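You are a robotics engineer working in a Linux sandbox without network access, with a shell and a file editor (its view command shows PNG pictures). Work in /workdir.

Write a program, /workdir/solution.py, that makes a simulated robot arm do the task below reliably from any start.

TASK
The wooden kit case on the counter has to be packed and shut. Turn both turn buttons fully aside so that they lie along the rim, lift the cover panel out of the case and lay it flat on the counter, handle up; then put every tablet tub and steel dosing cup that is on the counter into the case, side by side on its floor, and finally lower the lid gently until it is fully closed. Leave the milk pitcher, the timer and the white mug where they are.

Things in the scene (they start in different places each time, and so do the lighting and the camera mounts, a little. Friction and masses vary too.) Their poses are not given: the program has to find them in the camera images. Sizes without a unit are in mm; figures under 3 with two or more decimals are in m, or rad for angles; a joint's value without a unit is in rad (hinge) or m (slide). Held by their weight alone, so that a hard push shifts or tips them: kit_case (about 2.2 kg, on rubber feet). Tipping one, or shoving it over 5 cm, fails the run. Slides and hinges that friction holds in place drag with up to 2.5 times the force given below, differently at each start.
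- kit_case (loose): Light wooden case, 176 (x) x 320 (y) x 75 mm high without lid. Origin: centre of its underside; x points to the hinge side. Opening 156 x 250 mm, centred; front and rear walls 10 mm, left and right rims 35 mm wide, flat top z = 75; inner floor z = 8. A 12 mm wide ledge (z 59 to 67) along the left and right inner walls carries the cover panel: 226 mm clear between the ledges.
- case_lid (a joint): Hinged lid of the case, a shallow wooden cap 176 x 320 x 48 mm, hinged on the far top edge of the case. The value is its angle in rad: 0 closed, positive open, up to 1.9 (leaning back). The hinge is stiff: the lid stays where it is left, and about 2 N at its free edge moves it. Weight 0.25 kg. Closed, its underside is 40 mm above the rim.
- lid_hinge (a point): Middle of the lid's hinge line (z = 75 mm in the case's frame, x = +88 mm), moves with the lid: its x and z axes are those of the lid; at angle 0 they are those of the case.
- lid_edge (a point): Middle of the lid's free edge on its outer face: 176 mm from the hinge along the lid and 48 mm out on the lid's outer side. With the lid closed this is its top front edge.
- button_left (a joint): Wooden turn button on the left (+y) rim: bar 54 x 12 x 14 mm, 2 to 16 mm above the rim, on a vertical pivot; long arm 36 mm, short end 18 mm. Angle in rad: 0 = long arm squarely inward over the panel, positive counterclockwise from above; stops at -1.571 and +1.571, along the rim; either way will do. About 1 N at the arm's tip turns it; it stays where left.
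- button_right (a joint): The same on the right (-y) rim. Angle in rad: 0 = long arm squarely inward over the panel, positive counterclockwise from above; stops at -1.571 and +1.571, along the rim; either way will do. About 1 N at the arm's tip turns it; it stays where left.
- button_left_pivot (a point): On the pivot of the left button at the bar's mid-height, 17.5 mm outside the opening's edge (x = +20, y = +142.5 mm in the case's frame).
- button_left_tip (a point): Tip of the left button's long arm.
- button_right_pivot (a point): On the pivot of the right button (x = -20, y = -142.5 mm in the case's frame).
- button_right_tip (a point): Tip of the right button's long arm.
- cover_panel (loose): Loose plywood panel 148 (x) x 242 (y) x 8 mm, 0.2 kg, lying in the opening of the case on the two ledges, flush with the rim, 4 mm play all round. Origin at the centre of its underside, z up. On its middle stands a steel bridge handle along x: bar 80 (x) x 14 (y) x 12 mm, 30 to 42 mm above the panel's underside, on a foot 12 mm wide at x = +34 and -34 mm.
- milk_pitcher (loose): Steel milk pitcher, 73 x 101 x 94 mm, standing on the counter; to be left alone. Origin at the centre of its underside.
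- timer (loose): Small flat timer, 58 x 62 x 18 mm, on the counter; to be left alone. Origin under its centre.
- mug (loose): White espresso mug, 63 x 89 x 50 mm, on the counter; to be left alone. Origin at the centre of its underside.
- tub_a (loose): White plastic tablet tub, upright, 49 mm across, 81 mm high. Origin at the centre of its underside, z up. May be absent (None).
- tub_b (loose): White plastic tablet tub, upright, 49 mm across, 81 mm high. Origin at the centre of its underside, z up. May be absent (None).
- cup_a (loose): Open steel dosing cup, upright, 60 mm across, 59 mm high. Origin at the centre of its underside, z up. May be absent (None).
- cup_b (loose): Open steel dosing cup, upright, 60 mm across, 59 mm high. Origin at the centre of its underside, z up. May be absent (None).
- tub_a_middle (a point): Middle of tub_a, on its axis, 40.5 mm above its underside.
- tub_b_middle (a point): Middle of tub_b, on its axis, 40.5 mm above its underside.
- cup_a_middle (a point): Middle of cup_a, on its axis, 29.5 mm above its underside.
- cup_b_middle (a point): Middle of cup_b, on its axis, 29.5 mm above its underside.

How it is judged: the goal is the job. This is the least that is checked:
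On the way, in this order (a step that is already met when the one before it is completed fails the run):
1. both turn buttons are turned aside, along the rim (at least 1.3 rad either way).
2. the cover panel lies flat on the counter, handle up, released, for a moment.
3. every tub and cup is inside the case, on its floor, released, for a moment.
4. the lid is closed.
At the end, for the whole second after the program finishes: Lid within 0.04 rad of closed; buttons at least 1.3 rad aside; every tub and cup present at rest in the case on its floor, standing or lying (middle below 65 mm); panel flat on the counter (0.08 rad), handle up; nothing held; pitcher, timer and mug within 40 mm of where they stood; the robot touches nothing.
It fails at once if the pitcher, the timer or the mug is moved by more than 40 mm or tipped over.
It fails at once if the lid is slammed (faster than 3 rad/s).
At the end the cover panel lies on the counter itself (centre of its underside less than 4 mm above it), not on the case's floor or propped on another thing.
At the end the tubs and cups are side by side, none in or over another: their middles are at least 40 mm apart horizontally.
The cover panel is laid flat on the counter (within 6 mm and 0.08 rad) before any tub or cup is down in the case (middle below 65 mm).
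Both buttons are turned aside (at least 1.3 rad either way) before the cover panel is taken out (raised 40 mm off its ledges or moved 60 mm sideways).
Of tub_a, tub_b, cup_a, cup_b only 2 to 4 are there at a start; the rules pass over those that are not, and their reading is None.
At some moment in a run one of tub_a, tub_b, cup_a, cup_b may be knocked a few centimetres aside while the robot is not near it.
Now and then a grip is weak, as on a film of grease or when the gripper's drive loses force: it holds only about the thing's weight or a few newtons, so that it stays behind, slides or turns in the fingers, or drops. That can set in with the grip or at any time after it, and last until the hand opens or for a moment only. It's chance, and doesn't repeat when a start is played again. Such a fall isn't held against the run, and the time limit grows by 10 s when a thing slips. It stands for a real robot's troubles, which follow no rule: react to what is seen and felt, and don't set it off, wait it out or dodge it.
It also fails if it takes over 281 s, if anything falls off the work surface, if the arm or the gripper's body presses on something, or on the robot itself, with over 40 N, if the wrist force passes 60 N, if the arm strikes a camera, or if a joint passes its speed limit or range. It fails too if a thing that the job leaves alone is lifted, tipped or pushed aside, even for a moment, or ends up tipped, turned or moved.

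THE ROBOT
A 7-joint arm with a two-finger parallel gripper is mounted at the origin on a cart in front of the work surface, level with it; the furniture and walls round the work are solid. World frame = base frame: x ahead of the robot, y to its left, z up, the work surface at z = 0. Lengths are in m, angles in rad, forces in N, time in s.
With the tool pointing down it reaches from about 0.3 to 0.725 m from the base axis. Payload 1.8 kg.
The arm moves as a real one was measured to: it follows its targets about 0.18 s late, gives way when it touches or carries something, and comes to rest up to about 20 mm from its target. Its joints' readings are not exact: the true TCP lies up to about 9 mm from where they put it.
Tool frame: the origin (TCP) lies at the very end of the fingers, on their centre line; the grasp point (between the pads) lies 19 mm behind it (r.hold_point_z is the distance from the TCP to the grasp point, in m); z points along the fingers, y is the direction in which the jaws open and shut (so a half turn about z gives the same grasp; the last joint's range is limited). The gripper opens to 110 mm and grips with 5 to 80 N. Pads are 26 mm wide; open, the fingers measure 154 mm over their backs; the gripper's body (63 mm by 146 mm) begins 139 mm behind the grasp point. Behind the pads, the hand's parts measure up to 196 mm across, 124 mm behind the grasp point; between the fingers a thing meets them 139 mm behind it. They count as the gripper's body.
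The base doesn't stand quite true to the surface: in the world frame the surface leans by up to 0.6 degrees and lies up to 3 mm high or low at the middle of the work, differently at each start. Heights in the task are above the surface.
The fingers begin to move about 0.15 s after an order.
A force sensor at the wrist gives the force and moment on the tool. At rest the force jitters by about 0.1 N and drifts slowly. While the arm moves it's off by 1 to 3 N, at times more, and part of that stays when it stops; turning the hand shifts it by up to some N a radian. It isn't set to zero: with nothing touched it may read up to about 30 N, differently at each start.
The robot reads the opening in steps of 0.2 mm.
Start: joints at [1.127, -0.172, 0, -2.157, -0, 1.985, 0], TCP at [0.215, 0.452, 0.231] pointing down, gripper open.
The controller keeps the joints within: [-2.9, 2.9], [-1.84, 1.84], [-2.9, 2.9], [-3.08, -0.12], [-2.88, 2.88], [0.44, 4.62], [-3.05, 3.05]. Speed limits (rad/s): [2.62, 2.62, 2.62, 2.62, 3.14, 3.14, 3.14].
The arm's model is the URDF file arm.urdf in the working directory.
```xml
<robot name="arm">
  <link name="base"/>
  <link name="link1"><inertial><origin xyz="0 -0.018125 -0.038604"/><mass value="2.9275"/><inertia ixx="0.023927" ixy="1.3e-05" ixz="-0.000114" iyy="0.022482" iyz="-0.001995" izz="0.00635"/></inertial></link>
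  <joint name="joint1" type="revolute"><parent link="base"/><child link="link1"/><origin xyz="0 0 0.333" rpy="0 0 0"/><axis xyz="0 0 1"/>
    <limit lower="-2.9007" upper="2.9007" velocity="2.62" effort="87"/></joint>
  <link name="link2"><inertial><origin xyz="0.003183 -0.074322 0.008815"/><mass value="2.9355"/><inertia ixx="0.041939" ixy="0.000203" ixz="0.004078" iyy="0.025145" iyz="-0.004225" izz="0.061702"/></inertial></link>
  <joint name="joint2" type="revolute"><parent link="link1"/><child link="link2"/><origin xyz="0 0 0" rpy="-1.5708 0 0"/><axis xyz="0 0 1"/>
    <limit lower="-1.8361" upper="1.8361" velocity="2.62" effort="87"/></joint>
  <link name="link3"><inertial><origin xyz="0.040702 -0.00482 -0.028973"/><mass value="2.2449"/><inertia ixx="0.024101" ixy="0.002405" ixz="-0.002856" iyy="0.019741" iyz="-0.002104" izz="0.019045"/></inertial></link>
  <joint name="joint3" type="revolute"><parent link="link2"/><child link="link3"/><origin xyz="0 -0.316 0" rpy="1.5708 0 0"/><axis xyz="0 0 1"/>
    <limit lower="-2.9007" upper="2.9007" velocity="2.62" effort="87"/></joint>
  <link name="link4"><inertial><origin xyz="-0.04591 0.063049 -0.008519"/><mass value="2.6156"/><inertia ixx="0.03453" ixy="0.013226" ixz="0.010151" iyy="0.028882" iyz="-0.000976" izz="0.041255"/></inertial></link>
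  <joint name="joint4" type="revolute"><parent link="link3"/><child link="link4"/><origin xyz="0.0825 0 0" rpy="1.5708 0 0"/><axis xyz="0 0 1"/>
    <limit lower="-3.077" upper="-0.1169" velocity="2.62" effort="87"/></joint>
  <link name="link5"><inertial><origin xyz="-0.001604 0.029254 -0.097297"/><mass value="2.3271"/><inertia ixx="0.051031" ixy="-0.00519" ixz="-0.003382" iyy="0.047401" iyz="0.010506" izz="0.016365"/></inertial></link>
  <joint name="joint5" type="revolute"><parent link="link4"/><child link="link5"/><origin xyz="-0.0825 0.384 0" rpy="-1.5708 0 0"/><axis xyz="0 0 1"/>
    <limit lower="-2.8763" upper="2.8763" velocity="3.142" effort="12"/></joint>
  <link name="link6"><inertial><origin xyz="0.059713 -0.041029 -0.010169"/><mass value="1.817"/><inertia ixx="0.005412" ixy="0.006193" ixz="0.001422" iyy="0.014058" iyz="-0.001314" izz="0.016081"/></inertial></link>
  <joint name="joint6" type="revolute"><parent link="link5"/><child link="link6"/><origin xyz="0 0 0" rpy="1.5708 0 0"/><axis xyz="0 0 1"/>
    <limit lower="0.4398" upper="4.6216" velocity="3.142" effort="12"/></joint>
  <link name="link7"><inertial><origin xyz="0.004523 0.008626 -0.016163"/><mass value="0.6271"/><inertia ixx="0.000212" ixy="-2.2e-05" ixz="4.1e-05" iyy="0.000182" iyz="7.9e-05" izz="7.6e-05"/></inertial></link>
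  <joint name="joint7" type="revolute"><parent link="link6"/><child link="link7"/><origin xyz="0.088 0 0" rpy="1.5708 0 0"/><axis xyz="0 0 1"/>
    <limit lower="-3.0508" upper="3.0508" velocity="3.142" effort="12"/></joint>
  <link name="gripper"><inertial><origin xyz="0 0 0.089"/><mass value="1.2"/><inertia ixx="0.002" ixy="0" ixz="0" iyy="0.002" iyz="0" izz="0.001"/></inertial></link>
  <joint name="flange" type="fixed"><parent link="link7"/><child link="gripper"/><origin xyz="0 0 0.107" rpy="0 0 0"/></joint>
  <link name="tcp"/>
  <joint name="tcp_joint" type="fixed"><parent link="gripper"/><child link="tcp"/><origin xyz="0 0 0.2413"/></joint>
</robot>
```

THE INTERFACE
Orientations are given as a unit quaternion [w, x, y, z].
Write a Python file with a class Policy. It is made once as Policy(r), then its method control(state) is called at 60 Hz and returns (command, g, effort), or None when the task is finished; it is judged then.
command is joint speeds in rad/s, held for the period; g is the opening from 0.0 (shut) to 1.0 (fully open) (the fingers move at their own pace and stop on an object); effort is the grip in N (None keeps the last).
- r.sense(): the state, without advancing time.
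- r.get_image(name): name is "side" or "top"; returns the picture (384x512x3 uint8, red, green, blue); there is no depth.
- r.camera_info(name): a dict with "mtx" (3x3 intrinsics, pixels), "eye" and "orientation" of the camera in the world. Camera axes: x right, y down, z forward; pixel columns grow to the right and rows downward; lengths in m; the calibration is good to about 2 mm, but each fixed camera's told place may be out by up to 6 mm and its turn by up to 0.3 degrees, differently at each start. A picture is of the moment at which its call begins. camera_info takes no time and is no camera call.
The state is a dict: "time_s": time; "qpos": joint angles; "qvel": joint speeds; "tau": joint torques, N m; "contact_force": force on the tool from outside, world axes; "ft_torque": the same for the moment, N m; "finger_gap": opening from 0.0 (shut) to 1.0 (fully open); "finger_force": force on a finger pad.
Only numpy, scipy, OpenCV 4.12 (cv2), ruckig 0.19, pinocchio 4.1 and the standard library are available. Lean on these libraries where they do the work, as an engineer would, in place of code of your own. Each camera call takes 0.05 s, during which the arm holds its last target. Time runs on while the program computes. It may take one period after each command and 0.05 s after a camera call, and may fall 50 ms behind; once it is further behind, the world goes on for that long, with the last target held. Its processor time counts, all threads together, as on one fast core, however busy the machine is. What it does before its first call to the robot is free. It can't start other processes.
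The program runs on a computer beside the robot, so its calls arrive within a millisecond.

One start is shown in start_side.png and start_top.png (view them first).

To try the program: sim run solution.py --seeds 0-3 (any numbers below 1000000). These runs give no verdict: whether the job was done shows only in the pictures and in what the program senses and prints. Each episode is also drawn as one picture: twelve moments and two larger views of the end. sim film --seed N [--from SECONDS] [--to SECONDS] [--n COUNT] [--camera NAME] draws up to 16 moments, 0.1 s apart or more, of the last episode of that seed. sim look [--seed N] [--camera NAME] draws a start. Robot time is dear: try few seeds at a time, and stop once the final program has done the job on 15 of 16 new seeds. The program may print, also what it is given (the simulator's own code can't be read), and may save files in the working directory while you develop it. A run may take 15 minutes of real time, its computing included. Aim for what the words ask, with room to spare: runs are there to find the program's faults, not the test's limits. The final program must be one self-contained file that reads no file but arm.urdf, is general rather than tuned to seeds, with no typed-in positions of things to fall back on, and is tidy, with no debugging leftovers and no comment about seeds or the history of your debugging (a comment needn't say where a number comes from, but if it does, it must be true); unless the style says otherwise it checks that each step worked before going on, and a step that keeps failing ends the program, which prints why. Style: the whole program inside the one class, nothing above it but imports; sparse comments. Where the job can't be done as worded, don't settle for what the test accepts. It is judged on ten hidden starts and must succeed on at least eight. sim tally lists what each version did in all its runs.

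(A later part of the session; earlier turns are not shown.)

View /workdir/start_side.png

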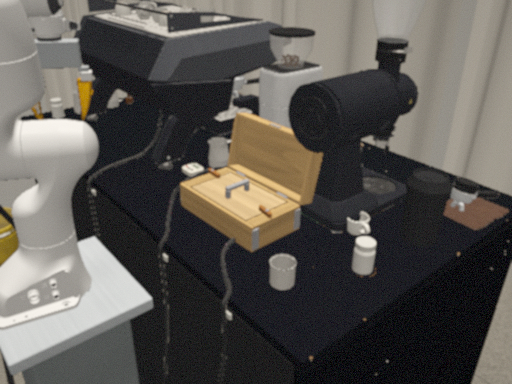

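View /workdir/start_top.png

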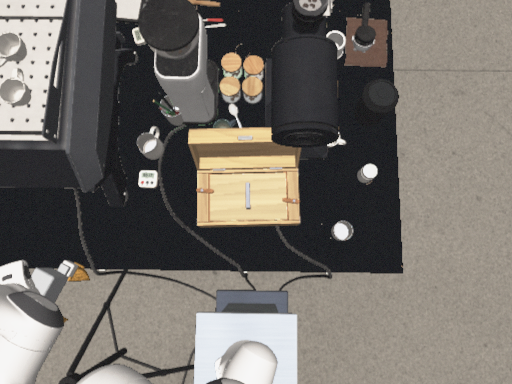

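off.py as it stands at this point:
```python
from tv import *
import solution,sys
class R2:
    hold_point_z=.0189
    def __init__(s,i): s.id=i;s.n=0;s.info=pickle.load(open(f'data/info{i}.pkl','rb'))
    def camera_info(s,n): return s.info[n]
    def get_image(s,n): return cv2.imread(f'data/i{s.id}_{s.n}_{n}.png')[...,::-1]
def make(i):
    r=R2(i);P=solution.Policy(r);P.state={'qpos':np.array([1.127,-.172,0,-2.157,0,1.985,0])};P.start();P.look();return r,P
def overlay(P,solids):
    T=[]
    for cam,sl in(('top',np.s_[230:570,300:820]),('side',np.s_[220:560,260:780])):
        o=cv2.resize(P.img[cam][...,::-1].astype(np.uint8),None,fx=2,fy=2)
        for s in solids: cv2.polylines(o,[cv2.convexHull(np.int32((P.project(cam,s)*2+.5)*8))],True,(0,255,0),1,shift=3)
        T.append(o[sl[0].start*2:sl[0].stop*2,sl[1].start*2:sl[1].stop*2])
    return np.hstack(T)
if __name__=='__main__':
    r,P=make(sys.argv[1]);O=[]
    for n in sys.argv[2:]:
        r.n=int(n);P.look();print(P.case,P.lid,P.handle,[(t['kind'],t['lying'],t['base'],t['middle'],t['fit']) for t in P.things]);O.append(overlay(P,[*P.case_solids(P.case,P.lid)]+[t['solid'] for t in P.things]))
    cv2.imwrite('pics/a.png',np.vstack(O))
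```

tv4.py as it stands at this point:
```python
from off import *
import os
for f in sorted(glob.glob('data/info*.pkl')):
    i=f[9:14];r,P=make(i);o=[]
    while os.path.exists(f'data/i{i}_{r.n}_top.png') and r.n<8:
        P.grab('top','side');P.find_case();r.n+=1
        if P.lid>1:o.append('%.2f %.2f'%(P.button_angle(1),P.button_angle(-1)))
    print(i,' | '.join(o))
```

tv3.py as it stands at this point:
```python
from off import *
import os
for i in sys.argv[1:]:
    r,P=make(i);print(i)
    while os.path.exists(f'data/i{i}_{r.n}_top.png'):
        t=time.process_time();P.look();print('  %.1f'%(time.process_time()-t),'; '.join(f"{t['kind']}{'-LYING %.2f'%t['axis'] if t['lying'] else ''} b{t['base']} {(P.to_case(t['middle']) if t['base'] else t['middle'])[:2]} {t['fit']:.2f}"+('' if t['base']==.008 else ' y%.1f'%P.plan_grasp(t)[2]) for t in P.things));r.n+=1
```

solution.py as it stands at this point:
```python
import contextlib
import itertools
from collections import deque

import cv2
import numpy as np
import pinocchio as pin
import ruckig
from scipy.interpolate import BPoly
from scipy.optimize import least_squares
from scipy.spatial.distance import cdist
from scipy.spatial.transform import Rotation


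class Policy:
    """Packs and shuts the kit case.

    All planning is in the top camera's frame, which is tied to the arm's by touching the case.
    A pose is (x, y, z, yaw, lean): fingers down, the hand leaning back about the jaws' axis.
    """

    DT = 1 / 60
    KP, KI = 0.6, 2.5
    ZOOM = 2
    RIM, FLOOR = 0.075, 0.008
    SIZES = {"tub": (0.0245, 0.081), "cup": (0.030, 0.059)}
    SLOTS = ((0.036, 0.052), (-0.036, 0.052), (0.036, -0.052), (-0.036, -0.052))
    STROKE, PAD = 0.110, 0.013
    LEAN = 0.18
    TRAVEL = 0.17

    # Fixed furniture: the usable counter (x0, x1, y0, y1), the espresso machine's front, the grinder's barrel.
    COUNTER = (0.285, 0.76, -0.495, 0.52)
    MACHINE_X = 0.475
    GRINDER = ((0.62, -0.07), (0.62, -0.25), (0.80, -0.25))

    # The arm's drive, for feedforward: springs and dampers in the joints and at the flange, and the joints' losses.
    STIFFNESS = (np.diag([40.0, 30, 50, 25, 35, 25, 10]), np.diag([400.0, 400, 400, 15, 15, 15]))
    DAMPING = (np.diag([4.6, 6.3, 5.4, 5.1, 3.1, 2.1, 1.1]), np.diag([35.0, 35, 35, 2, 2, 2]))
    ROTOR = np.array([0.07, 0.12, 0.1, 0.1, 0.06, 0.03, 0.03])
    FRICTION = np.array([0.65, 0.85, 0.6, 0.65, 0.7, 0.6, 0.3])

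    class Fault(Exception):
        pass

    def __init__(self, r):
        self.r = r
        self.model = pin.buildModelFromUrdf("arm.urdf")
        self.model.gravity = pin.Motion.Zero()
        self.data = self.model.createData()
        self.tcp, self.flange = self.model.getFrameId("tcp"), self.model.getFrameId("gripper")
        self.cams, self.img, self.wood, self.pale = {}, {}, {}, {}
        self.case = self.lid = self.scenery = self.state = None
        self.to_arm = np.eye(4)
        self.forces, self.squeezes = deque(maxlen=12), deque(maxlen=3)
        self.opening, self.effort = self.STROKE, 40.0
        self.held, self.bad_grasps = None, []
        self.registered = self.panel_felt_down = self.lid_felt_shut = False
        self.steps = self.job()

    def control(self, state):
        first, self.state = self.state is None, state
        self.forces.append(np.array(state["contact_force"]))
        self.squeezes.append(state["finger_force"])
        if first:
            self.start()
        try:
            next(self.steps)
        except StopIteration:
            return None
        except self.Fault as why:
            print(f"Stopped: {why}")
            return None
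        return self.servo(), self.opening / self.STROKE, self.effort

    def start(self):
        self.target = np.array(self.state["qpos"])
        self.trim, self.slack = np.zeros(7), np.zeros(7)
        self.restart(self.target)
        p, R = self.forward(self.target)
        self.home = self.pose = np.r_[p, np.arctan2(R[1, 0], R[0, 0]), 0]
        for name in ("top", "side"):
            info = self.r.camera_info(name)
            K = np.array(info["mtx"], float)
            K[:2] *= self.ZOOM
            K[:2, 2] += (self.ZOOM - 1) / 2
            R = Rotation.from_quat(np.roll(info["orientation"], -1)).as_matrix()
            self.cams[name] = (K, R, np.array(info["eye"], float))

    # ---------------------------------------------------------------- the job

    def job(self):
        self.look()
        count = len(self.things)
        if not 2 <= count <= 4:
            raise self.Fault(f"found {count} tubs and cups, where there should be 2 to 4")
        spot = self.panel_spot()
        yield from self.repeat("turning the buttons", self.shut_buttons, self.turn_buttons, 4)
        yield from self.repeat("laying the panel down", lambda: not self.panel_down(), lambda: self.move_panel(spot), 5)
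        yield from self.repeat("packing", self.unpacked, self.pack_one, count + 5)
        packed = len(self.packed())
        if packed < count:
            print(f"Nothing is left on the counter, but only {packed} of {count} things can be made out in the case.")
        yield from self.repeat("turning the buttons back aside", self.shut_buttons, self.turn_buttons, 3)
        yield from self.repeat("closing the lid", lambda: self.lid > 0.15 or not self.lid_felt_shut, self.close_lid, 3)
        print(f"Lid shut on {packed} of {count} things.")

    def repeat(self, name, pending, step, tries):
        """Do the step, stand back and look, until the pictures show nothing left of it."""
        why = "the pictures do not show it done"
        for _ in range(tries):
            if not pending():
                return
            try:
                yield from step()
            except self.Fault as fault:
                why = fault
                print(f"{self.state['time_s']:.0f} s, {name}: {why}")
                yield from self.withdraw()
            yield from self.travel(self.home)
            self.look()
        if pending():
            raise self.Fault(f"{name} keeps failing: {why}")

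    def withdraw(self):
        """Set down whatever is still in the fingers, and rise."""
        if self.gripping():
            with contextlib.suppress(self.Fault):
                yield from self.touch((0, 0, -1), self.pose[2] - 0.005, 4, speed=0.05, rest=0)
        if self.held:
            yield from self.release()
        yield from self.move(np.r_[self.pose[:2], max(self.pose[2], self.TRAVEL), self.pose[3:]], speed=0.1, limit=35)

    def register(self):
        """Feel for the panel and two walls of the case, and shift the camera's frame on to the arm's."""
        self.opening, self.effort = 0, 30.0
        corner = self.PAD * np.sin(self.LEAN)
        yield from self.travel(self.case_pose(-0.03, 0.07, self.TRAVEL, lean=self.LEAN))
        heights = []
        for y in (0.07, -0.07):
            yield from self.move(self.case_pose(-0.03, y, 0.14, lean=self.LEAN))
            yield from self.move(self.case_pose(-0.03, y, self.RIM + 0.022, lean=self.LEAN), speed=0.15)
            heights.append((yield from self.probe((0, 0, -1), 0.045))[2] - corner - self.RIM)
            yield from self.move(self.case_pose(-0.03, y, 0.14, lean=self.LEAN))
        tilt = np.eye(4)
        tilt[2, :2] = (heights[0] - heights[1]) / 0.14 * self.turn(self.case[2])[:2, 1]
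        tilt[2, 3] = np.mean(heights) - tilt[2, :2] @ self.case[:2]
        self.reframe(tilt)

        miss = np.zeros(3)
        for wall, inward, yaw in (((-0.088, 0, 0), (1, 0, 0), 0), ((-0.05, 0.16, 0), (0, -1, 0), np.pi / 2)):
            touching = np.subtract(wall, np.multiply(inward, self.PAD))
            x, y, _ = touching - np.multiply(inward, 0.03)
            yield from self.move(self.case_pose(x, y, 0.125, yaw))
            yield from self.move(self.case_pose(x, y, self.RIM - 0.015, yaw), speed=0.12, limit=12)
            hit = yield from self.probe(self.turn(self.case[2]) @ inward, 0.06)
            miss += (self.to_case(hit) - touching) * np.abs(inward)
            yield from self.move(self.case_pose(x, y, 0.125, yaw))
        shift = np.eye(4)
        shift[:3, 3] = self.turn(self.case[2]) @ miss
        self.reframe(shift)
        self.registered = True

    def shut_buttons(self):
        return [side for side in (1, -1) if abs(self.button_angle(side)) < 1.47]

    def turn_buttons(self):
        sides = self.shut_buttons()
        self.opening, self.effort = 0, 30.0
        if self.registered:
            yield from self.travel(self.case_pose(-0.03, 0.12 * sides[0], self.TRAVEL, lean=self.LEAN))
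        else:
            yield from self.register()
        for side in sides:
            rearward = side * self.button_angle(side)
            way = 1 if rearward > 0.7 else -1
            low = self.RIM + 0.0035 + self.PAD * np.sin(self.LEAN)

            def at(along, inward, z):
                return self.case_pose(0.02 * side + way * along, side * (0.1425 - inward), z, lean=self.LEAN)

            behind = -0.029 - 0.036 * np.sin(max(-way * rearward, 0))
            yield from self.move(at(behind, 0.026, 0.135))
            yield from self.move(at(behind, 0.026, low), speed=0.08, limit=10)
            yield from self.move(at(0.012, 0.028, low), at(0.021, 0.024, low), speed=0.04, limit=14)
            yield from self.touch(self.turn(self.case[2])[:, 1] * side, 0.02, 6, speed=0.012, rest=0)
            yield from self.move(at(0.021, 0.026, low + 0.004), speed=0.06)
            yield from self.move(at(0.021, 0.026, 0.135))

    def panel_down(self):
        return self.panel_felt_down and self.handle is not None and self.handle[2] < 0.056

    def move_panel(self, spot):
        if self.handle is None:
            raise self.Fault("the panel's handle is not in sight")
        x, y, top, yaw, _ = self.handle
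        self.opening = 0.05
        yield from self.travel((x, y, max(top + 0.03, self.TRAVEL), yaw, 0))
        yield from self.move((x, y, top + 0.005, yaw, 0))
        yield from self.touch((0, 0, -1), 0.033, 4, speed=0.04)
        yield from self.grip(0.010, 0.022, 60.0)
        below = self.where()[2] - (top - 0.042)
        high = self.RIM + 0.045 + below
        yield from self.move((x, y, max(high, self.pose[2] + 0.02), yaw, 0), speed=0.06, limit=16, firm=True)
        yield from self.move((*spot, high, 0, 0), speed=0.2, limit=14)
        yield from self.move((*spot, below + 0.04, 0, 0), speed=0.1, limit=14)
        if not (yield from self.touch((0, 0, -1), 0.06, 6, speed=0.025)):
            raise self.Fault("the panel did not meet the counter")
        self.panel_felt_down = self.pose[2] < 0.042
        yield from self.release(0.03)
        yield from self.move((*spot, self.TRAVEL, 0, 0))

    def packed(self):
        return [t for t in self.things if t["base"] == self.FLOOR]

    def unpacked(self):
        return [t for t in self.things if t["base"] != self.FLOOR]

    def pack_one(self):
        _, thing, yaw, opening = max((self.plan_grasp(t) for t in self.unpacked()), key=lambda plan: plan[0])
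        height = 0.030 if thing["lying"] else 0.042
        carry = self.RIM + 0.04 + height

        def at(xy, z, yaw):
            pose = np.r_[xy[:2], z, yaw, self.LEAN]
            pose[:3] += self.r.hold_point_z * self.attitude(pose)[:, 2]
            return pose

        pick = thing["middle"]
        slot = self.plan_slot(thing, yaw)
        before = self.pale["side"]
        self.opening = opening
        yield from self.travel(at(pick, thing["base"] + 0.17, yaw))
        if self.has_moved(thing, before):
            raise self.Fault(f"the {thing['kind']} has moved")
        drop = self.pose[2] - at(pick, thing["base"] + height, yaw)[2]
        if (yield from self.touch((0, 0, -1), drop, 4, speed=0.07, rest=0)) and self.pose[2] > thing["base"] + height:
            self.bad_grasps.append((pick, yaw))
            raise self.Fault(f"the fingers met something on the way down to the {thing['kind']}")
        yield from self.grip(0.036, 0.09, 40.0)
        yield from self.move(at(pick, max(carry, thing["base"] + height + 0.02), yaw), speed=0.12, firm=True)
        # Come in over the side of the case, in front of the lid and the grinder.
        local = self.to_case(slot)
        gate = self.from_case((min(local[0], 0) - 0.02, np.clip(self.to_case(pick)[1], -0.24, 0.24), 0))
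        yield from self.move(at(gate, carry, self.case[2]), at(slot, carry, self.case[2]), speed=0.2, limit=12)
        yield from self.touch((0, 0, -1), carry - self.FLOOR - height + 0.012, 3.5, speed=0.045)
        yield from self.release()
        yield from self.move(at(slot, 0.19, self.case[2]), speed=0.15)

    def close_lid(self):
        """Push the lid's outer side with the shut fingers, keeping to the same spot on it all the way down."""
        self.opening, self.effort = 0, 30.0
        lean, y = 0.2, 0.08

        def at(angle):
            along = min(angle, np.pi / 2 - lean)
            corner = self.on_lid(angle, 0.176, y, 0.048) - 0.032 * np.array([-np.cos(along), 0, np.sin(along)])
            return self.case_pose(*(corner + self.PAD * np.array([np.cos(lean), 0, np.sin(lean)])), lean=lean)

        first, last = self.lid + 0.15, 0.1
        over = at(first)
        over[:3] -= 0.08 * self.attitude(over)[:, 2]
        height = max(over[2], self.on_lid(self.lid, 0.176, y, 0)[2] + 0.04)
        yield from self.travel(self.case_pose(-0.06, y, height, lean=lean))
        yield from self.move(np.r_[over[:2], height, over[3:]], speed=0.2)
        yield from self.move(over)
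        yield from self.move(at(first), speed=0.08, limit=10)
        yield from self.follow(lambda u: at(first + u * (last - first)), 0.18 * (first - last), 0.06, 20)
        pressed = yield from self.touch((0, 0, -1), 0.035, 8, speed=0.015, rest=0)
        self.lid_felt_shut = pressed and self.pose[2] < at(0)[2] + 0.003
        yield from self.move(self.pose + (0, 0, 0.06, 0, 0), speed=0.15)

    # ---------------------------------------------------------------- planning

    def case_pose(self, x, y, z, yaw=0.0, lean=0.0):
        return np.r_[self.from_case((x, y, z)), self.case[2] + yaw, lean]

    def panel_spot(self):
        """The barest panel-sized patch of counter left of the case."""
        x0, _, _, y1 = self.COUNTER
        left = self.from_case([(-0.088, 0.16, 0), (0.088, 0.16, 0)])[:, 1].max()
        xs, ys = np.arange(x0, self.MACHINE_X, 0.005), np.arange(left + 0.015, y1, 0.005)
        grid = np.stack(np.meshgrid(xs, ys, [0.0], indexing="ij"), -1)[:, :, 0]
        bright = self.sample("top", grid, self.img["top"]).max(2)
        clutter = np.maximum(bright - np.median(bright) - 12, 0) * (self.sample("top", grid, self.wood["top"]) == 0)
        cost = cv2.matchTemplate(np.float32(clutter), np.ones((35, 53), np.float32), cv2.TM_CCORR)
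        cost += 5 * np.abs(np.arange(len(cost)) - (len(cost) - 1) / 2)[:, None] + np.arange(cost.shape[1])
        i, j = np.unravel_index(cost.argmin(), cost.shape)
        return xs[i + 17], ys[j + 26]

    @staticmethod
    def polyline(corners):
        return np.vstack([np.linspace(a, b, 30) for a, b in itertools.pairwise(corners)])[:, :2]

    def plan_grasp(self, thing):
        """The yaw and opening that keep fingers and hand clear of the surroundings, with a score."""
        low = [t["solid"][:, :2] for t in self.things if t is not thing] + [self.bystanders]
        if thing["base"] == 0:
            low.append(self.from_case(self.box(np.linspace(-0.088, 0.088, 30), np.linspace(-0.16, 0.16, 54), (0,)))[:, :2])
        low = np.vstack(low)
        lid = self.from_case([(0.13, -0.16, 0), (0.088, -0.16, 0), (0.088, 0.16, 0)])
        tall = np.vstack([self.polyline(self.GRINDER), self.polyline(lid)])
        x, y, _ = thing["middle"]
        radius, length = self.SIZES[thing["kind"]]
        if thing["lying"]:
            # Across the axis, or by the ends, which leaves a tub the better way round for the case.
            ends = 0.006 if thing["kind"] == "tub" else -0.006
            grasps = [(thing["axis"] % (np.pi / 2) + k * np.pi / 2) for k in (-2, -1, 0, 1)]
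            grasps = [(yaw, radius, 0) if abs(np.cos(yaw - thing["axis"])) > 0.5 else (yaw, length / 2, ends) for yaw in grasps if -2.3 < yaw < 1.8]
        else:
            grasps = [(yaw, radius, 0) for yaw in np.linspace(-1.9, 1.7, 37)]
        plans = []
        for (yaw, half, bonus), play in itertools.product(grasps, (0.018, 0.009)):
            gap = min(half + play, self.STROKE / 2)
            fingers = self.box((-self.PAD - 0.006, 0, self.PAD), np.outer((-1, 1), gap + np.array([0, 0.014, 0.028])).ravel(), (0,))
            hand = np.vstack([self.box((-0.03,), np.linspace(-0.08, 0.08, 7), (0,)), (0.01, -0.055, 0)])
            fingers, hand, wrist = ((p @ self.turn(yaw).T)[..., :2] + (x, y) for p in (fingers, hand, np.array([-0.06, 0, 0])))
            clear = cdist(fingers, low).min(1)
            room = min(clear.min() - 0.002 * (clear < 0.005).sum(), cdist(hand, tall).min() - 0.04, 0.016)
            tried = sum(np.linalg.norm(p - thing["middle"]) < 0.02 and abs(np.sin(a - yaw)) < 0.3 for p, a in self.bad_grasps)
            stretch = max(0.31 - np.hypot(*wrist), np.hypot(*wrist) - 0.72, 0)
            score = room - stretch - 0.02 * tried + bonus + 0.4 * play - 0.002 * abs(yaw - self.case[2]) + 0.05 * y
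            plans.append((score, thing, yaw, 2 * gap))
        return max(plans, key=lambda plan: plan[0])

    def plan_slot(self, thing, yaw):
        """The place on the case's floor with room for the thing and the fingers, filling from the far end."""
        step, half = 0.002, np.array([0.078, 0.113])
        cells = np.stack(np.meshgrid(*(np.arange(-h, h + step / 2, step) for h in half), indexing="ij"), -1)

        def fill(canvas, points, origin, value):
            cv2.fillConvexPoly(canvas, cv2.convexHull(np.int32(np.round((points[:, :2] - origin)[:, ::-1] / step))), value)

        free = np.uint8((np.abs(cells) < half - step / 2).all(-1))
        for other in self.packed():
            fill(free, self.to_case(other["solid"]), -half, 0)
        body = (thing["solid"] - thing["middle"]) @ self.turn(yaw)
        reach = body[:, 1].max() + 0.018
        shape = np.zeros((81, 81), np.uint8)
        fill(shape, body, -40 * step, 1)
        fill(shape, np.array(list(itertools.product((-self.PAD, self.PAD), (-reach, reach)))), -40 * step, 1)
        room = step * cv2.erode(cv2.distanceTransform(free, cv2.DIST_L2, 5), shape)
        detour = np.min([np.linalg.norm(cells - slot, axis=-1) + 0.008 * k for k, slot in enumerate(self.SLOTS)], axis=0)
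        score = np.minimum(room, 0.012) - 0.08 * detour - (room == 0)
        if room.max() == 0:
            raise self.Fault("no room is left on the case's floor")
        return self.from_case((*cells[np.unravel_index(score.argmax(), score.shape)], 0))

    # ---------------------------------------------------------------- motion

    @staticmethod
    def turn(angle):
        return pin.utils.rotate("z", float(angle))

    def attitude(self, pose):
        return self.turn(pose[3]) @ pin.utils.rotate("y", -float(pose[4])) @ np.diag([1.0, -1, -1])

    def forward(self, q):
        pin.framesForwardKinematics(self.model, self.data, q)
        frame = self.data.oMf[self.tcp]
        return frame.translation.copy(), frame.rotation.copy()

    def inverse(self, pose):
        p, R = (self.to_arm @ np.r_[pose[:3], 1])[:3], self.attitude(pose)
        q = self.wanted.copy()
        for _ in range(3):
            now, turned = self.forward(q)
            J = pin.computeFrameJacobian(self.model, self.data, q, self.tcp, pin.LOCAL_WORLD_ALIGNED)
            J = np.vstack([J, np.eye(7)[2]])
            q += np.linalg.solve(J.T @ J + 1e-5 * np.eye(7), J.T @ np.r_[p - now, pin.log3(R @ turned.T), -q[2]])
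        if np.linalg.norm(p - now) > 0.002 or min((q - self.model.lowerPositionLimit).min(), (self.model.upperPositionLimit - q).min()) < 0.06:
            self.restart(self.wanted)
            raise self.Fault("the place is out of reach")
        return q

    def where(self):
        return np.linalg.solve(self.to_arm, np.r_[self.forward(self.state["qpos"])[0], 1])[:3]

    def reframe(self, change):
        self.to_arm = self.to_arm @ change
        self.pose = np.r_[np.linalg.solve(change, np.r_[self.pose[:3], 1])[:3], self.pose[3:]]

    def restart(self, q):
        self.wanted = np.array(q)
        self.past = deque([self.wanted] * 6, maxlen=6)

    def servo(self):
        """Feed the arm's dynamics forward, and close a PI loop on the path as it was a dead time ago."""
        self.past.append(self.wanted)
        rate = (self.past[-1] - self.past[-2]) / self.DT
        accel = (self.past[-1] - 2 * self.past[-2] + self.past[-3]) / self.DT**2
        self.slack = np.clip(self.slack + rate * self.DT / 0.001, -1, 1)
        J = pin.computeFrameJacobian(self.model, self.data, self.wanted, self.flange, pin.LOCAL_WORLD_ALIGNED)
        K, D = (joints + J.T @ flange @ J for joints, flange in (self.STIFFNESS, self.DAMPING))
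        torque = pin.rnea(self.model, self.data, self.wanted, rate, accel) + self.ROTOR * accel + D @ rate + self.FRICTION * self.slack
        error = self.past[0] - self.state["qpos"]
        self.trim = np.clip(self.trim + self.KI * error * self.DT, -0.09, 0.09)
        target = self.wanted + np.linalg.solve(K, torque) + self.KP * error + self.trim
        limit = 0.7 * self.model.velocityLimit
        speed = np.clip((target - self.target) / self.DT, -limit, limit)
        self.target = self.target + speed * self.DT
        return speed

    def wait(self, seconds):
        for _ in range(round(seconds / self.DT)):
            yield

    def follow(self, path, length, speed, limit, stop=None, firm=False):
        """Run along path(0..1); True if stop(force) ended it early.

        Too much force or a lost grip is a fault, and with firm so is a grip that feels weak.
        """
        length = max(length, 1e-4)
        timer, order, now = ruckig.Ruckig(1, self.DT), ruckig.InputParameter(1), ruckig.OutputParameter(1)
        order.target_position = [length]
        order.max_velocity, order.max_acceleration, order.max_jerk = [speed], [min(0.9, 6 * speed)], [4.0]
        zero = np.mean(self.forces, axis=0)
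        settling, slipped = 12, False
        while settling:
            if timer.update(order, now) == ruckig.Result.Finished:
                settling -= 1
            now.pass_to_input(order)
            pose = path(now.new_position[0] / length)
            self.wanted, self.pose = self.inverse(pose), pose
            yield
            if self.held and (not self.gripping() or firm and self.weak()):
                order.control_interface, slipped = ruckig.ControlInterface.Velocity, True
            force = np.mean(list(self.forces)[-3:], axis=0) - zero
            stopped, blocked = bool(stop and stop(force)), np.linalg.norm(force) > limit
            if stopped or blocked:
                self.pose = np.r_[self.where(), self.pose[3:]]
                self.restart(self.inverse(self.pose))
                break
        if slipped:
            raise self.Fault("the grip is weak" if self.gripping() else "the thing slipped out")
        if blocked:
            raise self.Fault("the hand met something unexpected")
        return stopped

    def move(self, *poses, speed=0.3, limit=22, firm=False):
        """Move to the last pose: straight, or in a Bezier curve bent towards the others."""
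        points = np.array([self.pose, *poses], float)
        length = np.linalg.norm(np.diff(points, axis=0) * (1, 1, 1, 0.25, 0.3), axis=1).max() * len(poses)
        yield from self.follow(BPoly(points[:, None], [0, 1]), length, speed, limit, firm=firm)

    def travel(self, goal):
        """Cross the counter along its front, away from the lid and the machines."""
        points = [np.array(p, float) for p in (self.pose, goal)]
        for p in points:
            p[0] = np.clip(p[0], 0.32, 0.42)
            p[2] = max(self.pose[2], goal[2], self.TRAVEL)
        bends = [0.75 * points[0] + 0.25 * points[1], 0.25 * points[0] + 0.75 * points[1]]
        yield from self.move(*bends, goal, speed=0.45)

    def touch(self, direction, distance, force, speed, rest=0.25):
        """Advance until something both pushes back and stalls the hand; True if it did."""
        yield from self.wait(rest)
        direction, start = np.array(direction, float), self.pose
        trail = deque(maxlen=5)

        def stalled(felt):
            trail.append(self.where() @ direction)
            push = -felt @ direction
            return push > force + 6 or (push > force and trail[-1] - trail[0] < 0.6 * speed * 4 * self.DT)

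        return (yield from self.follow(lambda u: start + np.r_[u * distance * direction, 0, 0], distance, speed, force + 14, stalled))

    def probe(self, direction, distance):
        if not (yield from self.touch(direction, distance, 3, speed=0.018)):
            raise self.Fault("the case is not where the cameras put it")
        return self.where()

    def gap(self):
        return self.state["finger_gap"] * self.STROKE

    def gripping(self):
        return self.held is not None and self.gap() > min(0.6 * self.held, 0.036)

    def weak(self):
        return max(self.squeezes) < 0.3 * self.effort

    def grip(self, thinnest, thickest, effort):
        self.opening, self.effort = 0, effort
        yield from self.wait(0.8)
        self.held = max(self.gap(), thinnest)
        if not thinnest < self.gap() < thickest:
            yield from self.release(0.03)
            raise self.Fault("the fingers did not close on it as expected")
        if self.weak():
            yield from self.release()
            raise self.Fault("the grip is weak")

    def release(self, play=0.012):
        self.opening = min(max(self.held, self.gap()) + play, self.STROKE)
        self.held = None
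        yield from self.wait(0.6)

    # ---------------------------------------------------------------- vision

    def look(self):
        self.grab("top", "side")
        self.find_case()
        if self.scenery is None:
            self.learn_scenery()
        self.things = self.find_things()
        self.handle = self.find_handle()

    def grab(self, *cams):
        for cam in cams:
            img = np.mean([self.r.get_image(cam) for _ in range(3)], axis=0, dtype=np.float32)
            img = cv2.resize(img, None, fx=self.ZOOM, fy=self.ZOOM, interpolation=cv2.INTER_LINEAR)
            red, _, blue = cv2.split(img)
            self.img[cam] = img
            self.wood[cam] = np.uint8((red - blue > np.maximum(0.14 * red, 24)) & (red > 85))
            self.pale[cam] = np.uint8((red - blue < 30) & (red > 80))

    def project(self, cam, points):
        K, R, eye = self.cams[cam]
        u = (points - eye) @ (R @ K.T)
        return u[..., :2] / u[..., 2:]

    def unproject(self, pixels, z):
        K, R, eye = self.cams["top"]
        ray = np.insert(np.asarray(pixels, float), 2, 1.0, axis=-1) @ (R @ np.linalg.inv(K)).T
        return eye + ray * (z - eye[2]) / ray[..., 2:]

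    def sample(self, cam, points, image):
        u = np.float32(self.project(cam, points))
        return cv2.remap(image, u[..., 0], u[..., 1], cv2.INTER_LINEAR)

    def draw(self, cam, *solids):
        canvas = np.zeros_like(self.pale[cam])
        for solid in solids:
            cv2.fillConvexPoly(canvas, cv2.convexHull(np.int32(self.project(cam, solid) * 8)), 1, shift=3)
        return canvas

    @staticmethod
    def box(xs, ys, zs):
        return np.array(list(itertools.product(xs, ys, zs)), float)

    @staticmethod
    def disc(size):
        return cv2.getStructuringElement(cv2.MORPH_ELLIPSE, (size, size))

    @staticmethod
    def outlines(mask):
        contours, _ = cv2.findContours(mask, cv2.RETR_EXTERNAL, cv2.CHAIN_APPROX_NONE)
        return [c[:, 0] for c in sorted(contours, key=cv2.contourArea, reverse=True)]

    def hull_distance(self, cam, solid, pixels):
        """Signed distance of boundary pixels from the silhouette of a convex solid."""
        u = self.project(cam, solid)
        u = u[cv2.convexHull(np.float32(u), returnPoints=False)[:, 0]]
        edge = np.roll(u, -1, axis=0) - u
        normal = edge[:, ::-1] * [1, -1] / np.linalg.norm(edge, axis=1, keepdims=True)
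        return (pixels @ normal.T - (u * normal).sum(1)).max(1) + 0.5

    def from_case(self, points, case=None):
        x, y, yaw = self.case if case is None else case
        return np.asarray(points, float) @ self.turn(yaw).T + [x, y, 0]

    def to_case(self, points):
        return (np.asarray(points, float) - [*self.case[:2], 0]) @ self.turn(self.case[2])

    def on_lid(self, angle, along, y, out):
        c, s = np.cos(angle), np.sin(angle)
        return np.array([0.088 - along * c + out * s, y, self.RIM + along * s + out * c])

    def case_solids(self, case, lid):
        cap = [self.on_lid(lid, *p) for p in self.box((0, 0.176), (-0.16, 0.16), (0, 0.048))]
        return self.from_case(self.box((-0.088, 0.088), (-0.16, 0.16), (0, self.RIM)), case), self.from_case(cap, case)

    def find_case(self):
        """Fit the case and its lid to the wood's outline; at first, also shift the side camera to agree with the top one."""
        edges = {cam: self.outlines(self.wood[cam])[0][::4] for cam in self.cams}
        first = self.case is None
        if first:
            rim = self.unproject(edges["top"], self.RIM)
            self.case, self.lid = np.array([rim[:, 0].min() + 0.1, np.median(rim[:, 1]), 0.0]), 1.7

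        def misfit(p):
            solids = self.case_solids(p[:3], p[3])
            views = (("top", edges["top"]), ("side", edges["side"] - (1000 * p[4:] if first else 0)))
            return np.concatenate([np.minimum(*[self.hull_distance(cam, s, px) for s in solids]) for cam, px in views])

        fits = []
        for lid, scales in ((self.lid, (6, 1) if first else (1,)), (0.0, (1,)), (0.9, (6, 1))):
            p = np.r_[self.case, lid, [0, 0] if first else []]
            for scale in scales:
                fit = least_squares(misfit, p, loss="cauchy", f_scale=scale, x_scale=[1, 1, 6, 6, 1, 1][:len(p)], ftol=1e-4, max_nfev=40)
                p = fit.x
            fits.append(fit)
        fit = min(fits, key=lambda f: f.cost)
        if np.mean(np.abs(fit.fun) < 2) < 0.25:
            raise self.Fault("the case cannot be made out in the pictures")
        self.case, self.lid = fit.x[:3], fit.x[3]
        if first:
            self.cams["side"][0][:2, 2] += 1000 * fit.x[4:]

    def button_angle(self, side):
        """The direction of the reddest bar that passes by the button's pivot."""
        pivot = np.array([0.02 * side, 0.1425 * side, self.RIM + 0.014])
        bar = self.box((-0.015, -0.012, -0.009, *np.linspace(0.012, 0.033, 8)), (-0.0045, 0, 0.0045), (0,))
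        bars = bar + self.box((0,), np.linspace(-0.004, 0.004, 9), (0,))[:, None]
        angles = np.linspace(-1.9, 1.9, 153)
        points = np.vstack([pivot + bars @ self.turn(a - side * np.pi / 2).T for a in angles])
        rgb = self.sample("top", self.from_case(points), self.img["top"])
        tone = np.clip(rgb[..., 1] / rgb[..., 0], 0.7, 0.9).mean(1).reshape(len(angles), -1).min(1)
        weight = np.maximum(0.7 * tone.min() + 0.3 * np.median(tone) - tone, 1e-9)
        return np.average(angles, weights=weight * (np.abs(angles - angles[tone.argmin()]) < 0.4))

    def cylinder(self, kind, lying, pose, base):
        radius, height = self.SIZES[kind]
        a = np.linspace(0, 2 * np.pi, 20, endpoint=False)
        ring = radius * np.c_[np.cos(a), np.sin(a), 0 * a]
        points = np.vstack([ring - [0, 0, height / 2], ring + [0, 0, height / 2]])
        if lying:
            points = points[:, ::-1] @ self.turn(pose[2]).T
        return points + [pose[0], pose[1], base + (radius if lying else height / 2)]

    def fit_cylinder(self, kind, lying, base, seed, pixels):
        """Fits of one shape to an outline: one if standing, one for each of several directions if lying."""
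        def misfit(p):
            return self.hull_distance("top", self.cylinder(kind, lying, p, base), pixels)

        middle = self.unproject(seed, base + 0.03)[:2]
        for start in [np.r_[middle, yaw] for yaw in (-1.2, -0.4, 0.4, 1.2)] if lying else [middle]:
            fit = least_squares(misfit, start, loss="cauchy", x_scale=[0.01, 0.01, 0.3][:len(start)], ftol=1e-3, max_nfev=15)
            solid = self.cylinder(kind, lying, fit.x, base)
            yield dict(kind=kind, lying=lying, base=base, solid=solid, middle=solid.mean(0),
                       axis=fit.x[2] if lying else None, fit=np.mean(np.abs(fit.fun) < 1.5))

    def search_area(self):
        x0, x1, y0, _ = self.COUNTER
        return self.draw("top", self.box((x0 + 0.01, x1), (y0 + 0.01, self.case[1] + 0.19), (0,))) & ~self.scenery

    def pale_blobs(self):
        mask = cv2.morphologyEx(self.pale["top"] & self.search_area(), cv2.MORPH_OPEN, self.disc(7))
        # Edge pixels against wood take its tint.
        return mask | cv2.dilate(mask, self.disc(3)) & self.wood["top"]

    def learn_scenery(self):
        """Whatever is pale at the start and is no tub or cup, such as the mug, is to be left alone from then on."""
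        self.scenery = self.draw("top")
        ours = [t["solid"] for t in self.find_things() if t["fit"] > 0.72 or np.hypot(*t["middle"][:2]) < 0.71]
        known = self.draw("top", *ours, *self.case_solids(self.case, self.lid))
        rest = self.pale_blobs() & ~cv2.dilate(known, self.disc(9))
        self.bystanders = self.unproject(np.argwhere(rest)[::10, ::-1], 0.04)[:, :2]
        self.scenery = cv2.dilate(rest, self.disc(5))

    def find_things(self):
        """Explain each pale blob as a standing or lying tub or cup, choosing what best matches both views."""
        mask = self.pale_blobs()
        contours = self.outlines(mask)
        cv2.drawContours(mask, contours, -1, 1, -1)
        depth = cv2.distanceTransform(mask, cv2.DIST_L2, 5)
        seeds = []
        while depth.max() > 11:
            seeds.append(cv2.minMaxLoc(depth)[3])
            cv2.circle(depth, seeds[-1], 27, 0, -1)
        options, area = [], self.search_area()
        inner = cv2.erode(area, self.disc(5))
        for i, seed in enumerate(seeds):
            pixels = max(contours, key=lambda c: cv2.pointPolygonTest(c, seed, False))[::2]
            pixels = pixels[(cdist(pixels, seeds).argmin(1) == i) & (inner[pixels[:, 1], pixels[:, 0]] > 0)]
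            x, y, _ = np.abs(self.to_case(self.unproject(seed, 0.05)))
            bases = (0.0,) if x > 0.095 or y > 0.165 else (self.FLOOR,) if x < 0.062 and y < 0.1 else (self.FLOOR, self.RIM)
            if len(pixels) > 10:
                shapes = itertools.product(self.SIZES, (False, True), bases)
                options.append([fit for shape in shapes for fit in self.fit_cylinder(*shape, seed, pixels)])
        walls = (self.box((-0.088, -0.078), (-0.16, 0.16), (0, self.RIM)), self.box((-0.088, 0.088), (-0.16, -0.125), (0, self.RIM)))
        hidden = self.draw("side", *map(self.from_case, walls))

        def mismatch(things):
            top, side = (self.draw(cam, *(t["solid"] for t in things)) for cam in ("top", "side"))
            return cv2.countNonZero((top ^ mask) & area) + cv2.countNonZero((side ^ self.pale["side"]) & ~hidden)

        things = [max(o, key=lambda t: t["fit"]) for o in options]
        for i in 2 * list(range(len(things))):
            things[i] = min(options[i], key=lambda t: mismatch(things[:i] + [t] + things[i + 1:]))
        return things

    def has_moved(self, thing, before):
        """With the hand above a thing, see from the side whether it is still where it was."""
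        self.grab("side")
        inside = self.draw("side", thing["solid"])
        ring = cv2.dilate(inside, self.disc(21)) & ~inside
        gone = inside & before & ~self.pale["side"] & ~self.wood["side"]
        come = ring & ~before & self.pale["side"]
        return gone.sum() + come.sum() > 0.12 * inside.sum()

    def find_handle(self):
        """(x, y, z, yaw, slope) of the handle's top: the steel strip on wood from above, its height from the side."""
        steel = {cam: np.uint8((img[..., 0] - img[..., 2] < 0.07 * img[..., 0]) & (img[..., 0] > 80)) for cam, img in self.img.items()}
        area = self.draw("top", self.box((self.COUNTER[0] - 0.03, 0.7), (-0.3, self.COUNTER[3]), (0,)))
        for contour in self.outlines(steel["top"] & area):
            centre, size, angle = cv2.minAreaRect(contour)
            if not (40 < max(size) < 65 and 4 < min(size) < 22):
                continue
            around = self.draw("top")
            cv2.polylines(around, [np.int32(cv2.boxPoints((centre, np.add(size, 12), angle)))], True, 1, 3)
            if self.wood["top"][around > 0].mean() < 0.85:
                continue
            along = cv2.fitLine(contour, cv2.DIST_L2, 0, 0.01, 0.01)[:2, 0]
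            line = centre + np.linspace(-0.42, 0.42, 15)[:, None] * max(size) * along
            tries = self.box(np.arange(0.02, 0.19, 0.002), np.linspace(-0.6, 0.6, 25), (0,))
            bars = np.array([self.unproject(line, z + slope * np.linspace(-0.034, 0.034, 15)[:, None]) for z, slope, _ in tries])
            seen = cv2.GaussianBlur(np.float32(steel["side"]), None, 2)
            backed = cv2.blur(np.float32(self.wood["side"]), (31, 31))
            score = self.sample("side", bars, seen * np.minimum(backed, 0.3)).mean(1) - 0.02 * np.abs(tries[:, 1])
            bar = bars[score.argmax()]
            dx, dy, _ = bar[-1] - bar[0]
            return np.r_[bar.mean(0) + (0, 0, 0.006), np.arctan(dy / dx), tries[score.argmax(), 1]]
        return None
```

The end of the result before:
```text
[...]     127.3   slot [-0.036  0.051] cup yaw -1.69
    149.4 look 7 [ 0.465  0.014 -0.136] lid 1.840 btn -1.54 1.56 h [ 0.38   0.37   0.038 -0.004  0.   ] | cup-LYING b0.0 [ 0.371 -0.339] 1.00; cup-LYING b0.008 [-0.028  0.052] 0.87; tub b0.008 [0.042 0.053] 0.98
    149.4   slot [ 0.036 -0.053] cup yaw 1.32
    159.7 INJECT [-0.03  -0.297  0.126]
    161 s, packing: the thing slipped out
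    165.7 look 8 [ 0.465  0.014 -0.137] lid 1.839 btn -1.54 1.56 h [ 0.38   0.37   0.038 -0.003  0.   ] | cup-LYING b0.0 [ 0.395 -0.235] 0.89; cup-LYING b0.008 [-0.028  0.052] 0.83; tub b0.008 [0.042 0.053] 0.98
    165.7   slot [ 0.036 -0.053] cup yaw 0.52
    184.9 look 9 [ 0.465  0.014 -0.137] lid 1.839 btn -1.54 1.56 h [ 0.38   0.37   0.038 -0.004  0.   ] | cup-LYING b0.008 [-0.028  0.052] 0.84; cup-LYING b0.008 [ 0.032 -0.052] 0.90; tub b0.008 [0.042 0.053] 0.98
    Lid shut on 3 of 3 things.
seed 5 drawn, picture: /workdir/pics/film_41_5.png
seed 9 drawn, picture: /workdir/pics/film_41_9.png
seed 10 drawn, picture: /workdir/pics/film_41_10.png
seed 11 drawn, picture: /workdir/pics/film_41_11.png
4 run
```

```bash
cd /workdir; python3 - <<'E'
s=open('solution.py').read()
def rep(a,b):
    global s
    assert s.count(a)==1,a
    s=s.replace(a,b)
def between(a,b,new):
    global s
    i=s.index(a);j=s.index(b,i);s=s[:i]+new+s[j:]
between("        first = self.case is None\n        if first:\n            rim","    def button_angle",'''        first = self.case is None
        if first:
            rim = self.unproject(edges["top"], self.RIM)
            self.first_fit = np.array([rim[:, 0].min() + 0.1, np.median(rim[:, 1]), 0.0, 1.7])

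        def misfit(p):
            solids = self.case_solids(p[:3], p[3])
            views = (("top", edges["top"]), ("side", edges["side"] - (1000 * p[4:] if first else 0)))
            return np.concatenate([np.minimum(*[self.hull_distance(cam, s, px) for s in solids]) for cam, px in views])

        fits = []
        for lid, scales in ((self.first_fit[3], (6, 1)), (self.first_fit[3], (1,)), (0.0, (1,)), (0.9, (6, 1))):
            p = np.r_[self.first_fit[:3], lid, [0, 0] if first else []]
            for scale in scales:
                fit = least_squares(misfit, p, loss="cauchy", f_scale=scale, x_scale=[1, 1, 6, 6, 1, 1][:len(p)], ftol=1e-4, max_nfev=40)
                p = fit.x
            if -0.2 < p[3] < 2.05:
                fits.append(fit)
        fit = min(fits, key=lambda f: f.cost, default=None)
        if fit is None or np.mean(np.abs(fit.fun) < 2) < 0.25:
            raise self.Fault("the case cannot be made out in the pictures")
        self.case, self.lid = fit.x[:3], fit.x[3]
        if first:
            self.first_fit = fit.x[:4]
            self.cams["side"][0][:2, 2] += 1000 * fit.x[4:]

''')
between("    def find_things","        walls = (self.box",'''    def find_things(self):
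        """The tubs and cups in sight, one for each thick spot of the pale blobs in the top view."""
        mask = self.pale_blobs()
        contours = self.outlines(mask)
        cv2.drawContours(mask, contours, -1, 1, -1)
        depth = cv2.distanceTransform(mask, cv2.DIST_L2, 5)
        seeds = []
        while depth.max() > 11:
            seeds.append(cv2.minMaxLoc(depth)[3])
            cv2.circle(depth, seeds[-1], 27, 0, -1)
        while True:
            things = self.explain(mask, contours, seeds)
            doubles = [b for a, b in itertools.combinations(things, 2) if np.linalg.norm(a["middle"] - b["middle"]) < 0.04]
            if not doubles:
                return things
            seeds.remove(doubles[0]["seed"])

    def explain(self, mask, contours, seeds):
        """For each seed, the standing or lying tub or cup that best matches both views."""
        options, area = [], self.search_area()
        inner = cv2.erode(area, self.disc(5))
        for i, seed in enumerate(seeds):
            pixels = max(contours, key=lambda c: cv2.pointPolygonTest(c, seed, False))[::2]
            pixels = pixels[(cdist(pixels, seeds).argmin(1) == i) & (inner[pixels[:, 1], pixels[:, 0]] > 0)]
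            x, y, _ = np.abs(self.to_case(self.unproject(seed, 0.05)))
            if x > 0.095 or y > 0.165:
                bases = (0.0,)
            else:
                bases = (self.FLOOR,) if x < 0.062 and y < 0.1 else (self.FLOOR, self.RIM)
            if len(pixels) > 10:
                shapes = itertools.product(self.SIZES, (False, True), bases)
                options.append([fit for shape in shapes for fit in self.fit_cylinder(*shape, seed, pixels)])
''')
rep("base=base, solid=solid,","base=base, seed=seed, solid=solid,")
rep("        self.handle = self.find_handle()\n","")
rep("        return self.panel_felt_down and self.handle is not None and self.handle[2] < 0.056","        handle = self.find_handle()\n        return self.panel_felt_down and handle is not None and handle[2] < 0.056")
rep("        if self.handle is None:","        handle = self.find_handle()\n        if handle is None:")
rep("x, y, top, yaw, _ = self.handle","x, y, top, yaw = handle")
rep(", np.arctan(dy / dx), tries[score.argmax(), 1]]",", np.arctan(dy / dx)]")
rep("(x, y, z, yaw, slope) of","(x, y, z, yaw) of")
rep(''' * (self.sample("top", grid, self.wood["top"]) == 0)''',"")
rep("self.case = self.lid = self.scenery = self.state = None","self.state = self.case = self.lid = self.first_fit = self.scenery = None")
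rep("    # ---------------------------------------------------------------- the job","    # The job")
rep("    # ---------------------------------------------------------------- planning","    # Planning")
rep("    # ---------------------------------------------------------------- motion","    # Motion")
rep("    # ---------------------------------------------------------------- vision","    # Vision")
open('solution.py','w').write(s)
E
sed -i "s/'h',s.handle,/'h',s.find_handle(),/" wrap.txt
cat > tv5.py <<'E'
from off import *
import os
for f in sorted(glob.glob('data/info*.pkl')):
    i=f[9:14];r,P=make(i);o=[];c=P.case.copy();sp=P.panel_spot();T=0
    while os.path.exists(f'data/i{i}_{r.n}_top.png'):
        t=time.process_time();P.look();r.n+=1;T=max(T,time.process_time()-t)
        o.append('%d/%d %.2f %.0f'%(len(P.packed()),len(P.things),P.lid,np.linalg.norm((P.case-c)[:2])*1e3))
        if i=='11065' and r.n==5: print([(t['kind'],t['lying'],t['middle']) for t in P.things])
    print(i,np.array(sp),'%.1f'%T,' | '.join(o))
for d in load():
    P=solution.Policy(R(d));P.state=d['st'];P.start();P.look();print(len(P.things),P.case,round(P.lid,2),np.array(P.panel_spot()),end=' ; ')
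E
OMP_NUM_THREADS=1 python3 tv5.py
```

```text
[('tub', True, array([ 0.399, -0.195,  0.025])), ('tub', False, array([ 0.518, -0.412,  0.04 ]))]
11065 [0.375 0.373] 0.3 0/2 1.77 0 | 0/2 1.77 0 | 0/2 1.89 15 | 0/2 1.77 0 | 0/2 1.77 0 | 1/2 1.77 1 | 1/2 1.77 1 | 2/2 1.77 0
22657 [0.37  0.369] 0.4 0/3 1.83 0 | 0/3 1.84 0 | 0/3 1.83 0 | 1/3 1.83 0 | 2/3 1.83 0 | 3/3 1.83 0 | 0/0 0.02 1
26691 [0.37  0.357] 0.4 0/3 1.68 0 | 0/3 1.68 0 | 0/3 1.68 0 | 0/3 1.68 0 | 0/3 1.68 0 | 1/3 1.68 0 | 1/3 1.68 1 | 2/3 1.68 1 | 3/3 1.68 0
27418 [0.375 0.368] 0.5 0/4 1.78 0 | 0/4 1.78 0 | 0/4 1.77 0 | 1/4 1.78 0 | 2/4 1.77 0 | 3/4 1.78 0 | 4/4 1.78 0 | 0/0 0.05 0 | 0/0 0.05 0 | 0/0 0.05 0
37219 [0.37  0.373] 0.3 0/2 1.80 0 | 0/2 1.80 0 | 0/2 1.80 0 | 1/2 1.80 0 | 2/2 1.80 0 | 0/0 0.05 1
38440 [0.375 0.364] 0.3 0/3 1.66 0 | 0/3 1.66 0 | 0/3 1.67 1 | 0/3 1.66 0 | 1/3 1.66 0 | 2/3 1.66 0 | 3/3 1.66 0
44464 [0.38  0.374] 0.3 0/3 1.84 0 | 0/3 1.84 0 | 0/3 1.84 1 | 0/3 1.84 0 | 0/3 1.84 0 | 1/3 1.84 0 | 1/3 1.84 0 | 2/3 1.84 0 | 2/3 1.84 0 | 3/3 1.84 0
54794 [0.375 0.372] 0.3 0/3 1.82 0 | 0/3 1.82 0 | 0/3 1.83 1 | 0/3 1.82 1 | 1/3 1.82 1 | 2/3 1.82 1 | 2/3 1.82 1 | 3/3 1.82 0
60695 [0.375 0.37 ] 0.5 0/4 1.71 0 | 0/4 1.71 0 | 0/4 1.71 0 | 1/4 1.71 0 | 1/4 1.71 0 | 2/4 1.71 0 | 3/4 1.71 0 | 4/4 1.71 0 | 0/0 0.04 0
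65476 [0.37  0.367] 0.3 0/2 1.81 0 | 0/2 1.81 0 | 0/2 1.81 0 | 0/2 1.81 0 | 0/2 1.81 0 | 1/2 1.81 0 | 1/2 1.81 1 | 2/2 1.81 0
78133 [0.375 0.366] 0.5 0/4 1.66 0 | 0/4 1.66 0 | 0/4 1.66 0 | 0/4 1.66 0 | 0/4 1.66 0 | 1/4 1.66 0 | 2/4 1.66 0 | 3/4 1.66 0 | 4/4 1.66 0 | 0/4 1.66 0 | 0/4 1.66 0 | 0/4 1.66 0 | 0/4 1.66 0
98771 [0.375 0.363] 0.3 0/3 1.79 0 | 0/3 1.79 0 | 0/3 1.79 0 | 1/3 1.79 0 | 2/3 1.79 0 | 3/3 1.79 0 | 0/0 0.02 1
4 [ 0.507 -0.002 -0.147] 1.78 [0.375 0.369] ; 3 [ 0.518  0.019 -0.124] 1.83 [0.37  0.369] ; 2 [ 0.48   0.035 -0.031] 1.8 [0.37  0.373] ; 3 [ 0.47  -0.009  0.026] 1.79 [0.37  0.359] ; 4 [ 0.486  0.    -0.12 ] 1.71 [0.375 0.37 ] ; 4 [ 0.514  0.035 -0.069] 1.66 [0.375 0.366] ; 2 [ 0.502  0.041 -0.078] 1.81 [0.375 0.368] ; 3 [ 0.496  0.003 -0.034] 1.81 [0.375 0.371] ; 3 [0.485 0.045 0.089] 1.69 [0.37  0.357] ; 3 [0.524 0.002 0.084] 1.67 [0.375 0.369] ; 3 [ 0.465  0.014 -0.137] 1.84 [0.38  0.374] ; 2 [ 0.521 -0.004 -0.103] 1.76 [0.375 0.374] ; 4 [ 0.483  0.05  -0.099] 1.8 [0.375 0.368] ; 4 [ 0.525  0.043 -0.068] 1.85 [0.38  0.374] ; 4 [0.512 0.012 0.115] 1.75 [0.37  0.366] ; 2 [ 0.507  0.039 -0.137] 1.75 [0.37  0.369] ; 4 [ 0.497  0.006 -0.044] 1.66 [0.37  0.359] ; 2 [ 0.51  -0.007 -0.042] 1.81 [0.37  0.372] ; 2 [ 0.493  0.051 -0.131] 1.71 [0.375 0.376] ; 2 [ 0.491  0.035 -0.125] 1.74 [0.37  0.369] ; 2 [0.479 0.006 0.012] 1.8 [0.375 0.357] ; 2 [ 0.508  0.02  -0.116] 1.8 [0.375 0.364] ; 2 [ 0.518  0.027 -0.115] 1.87 [0.375 0.376] ; 4 [ 0.486 -0.01   0.048] 1.67 [0.37  0.359] ;
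```

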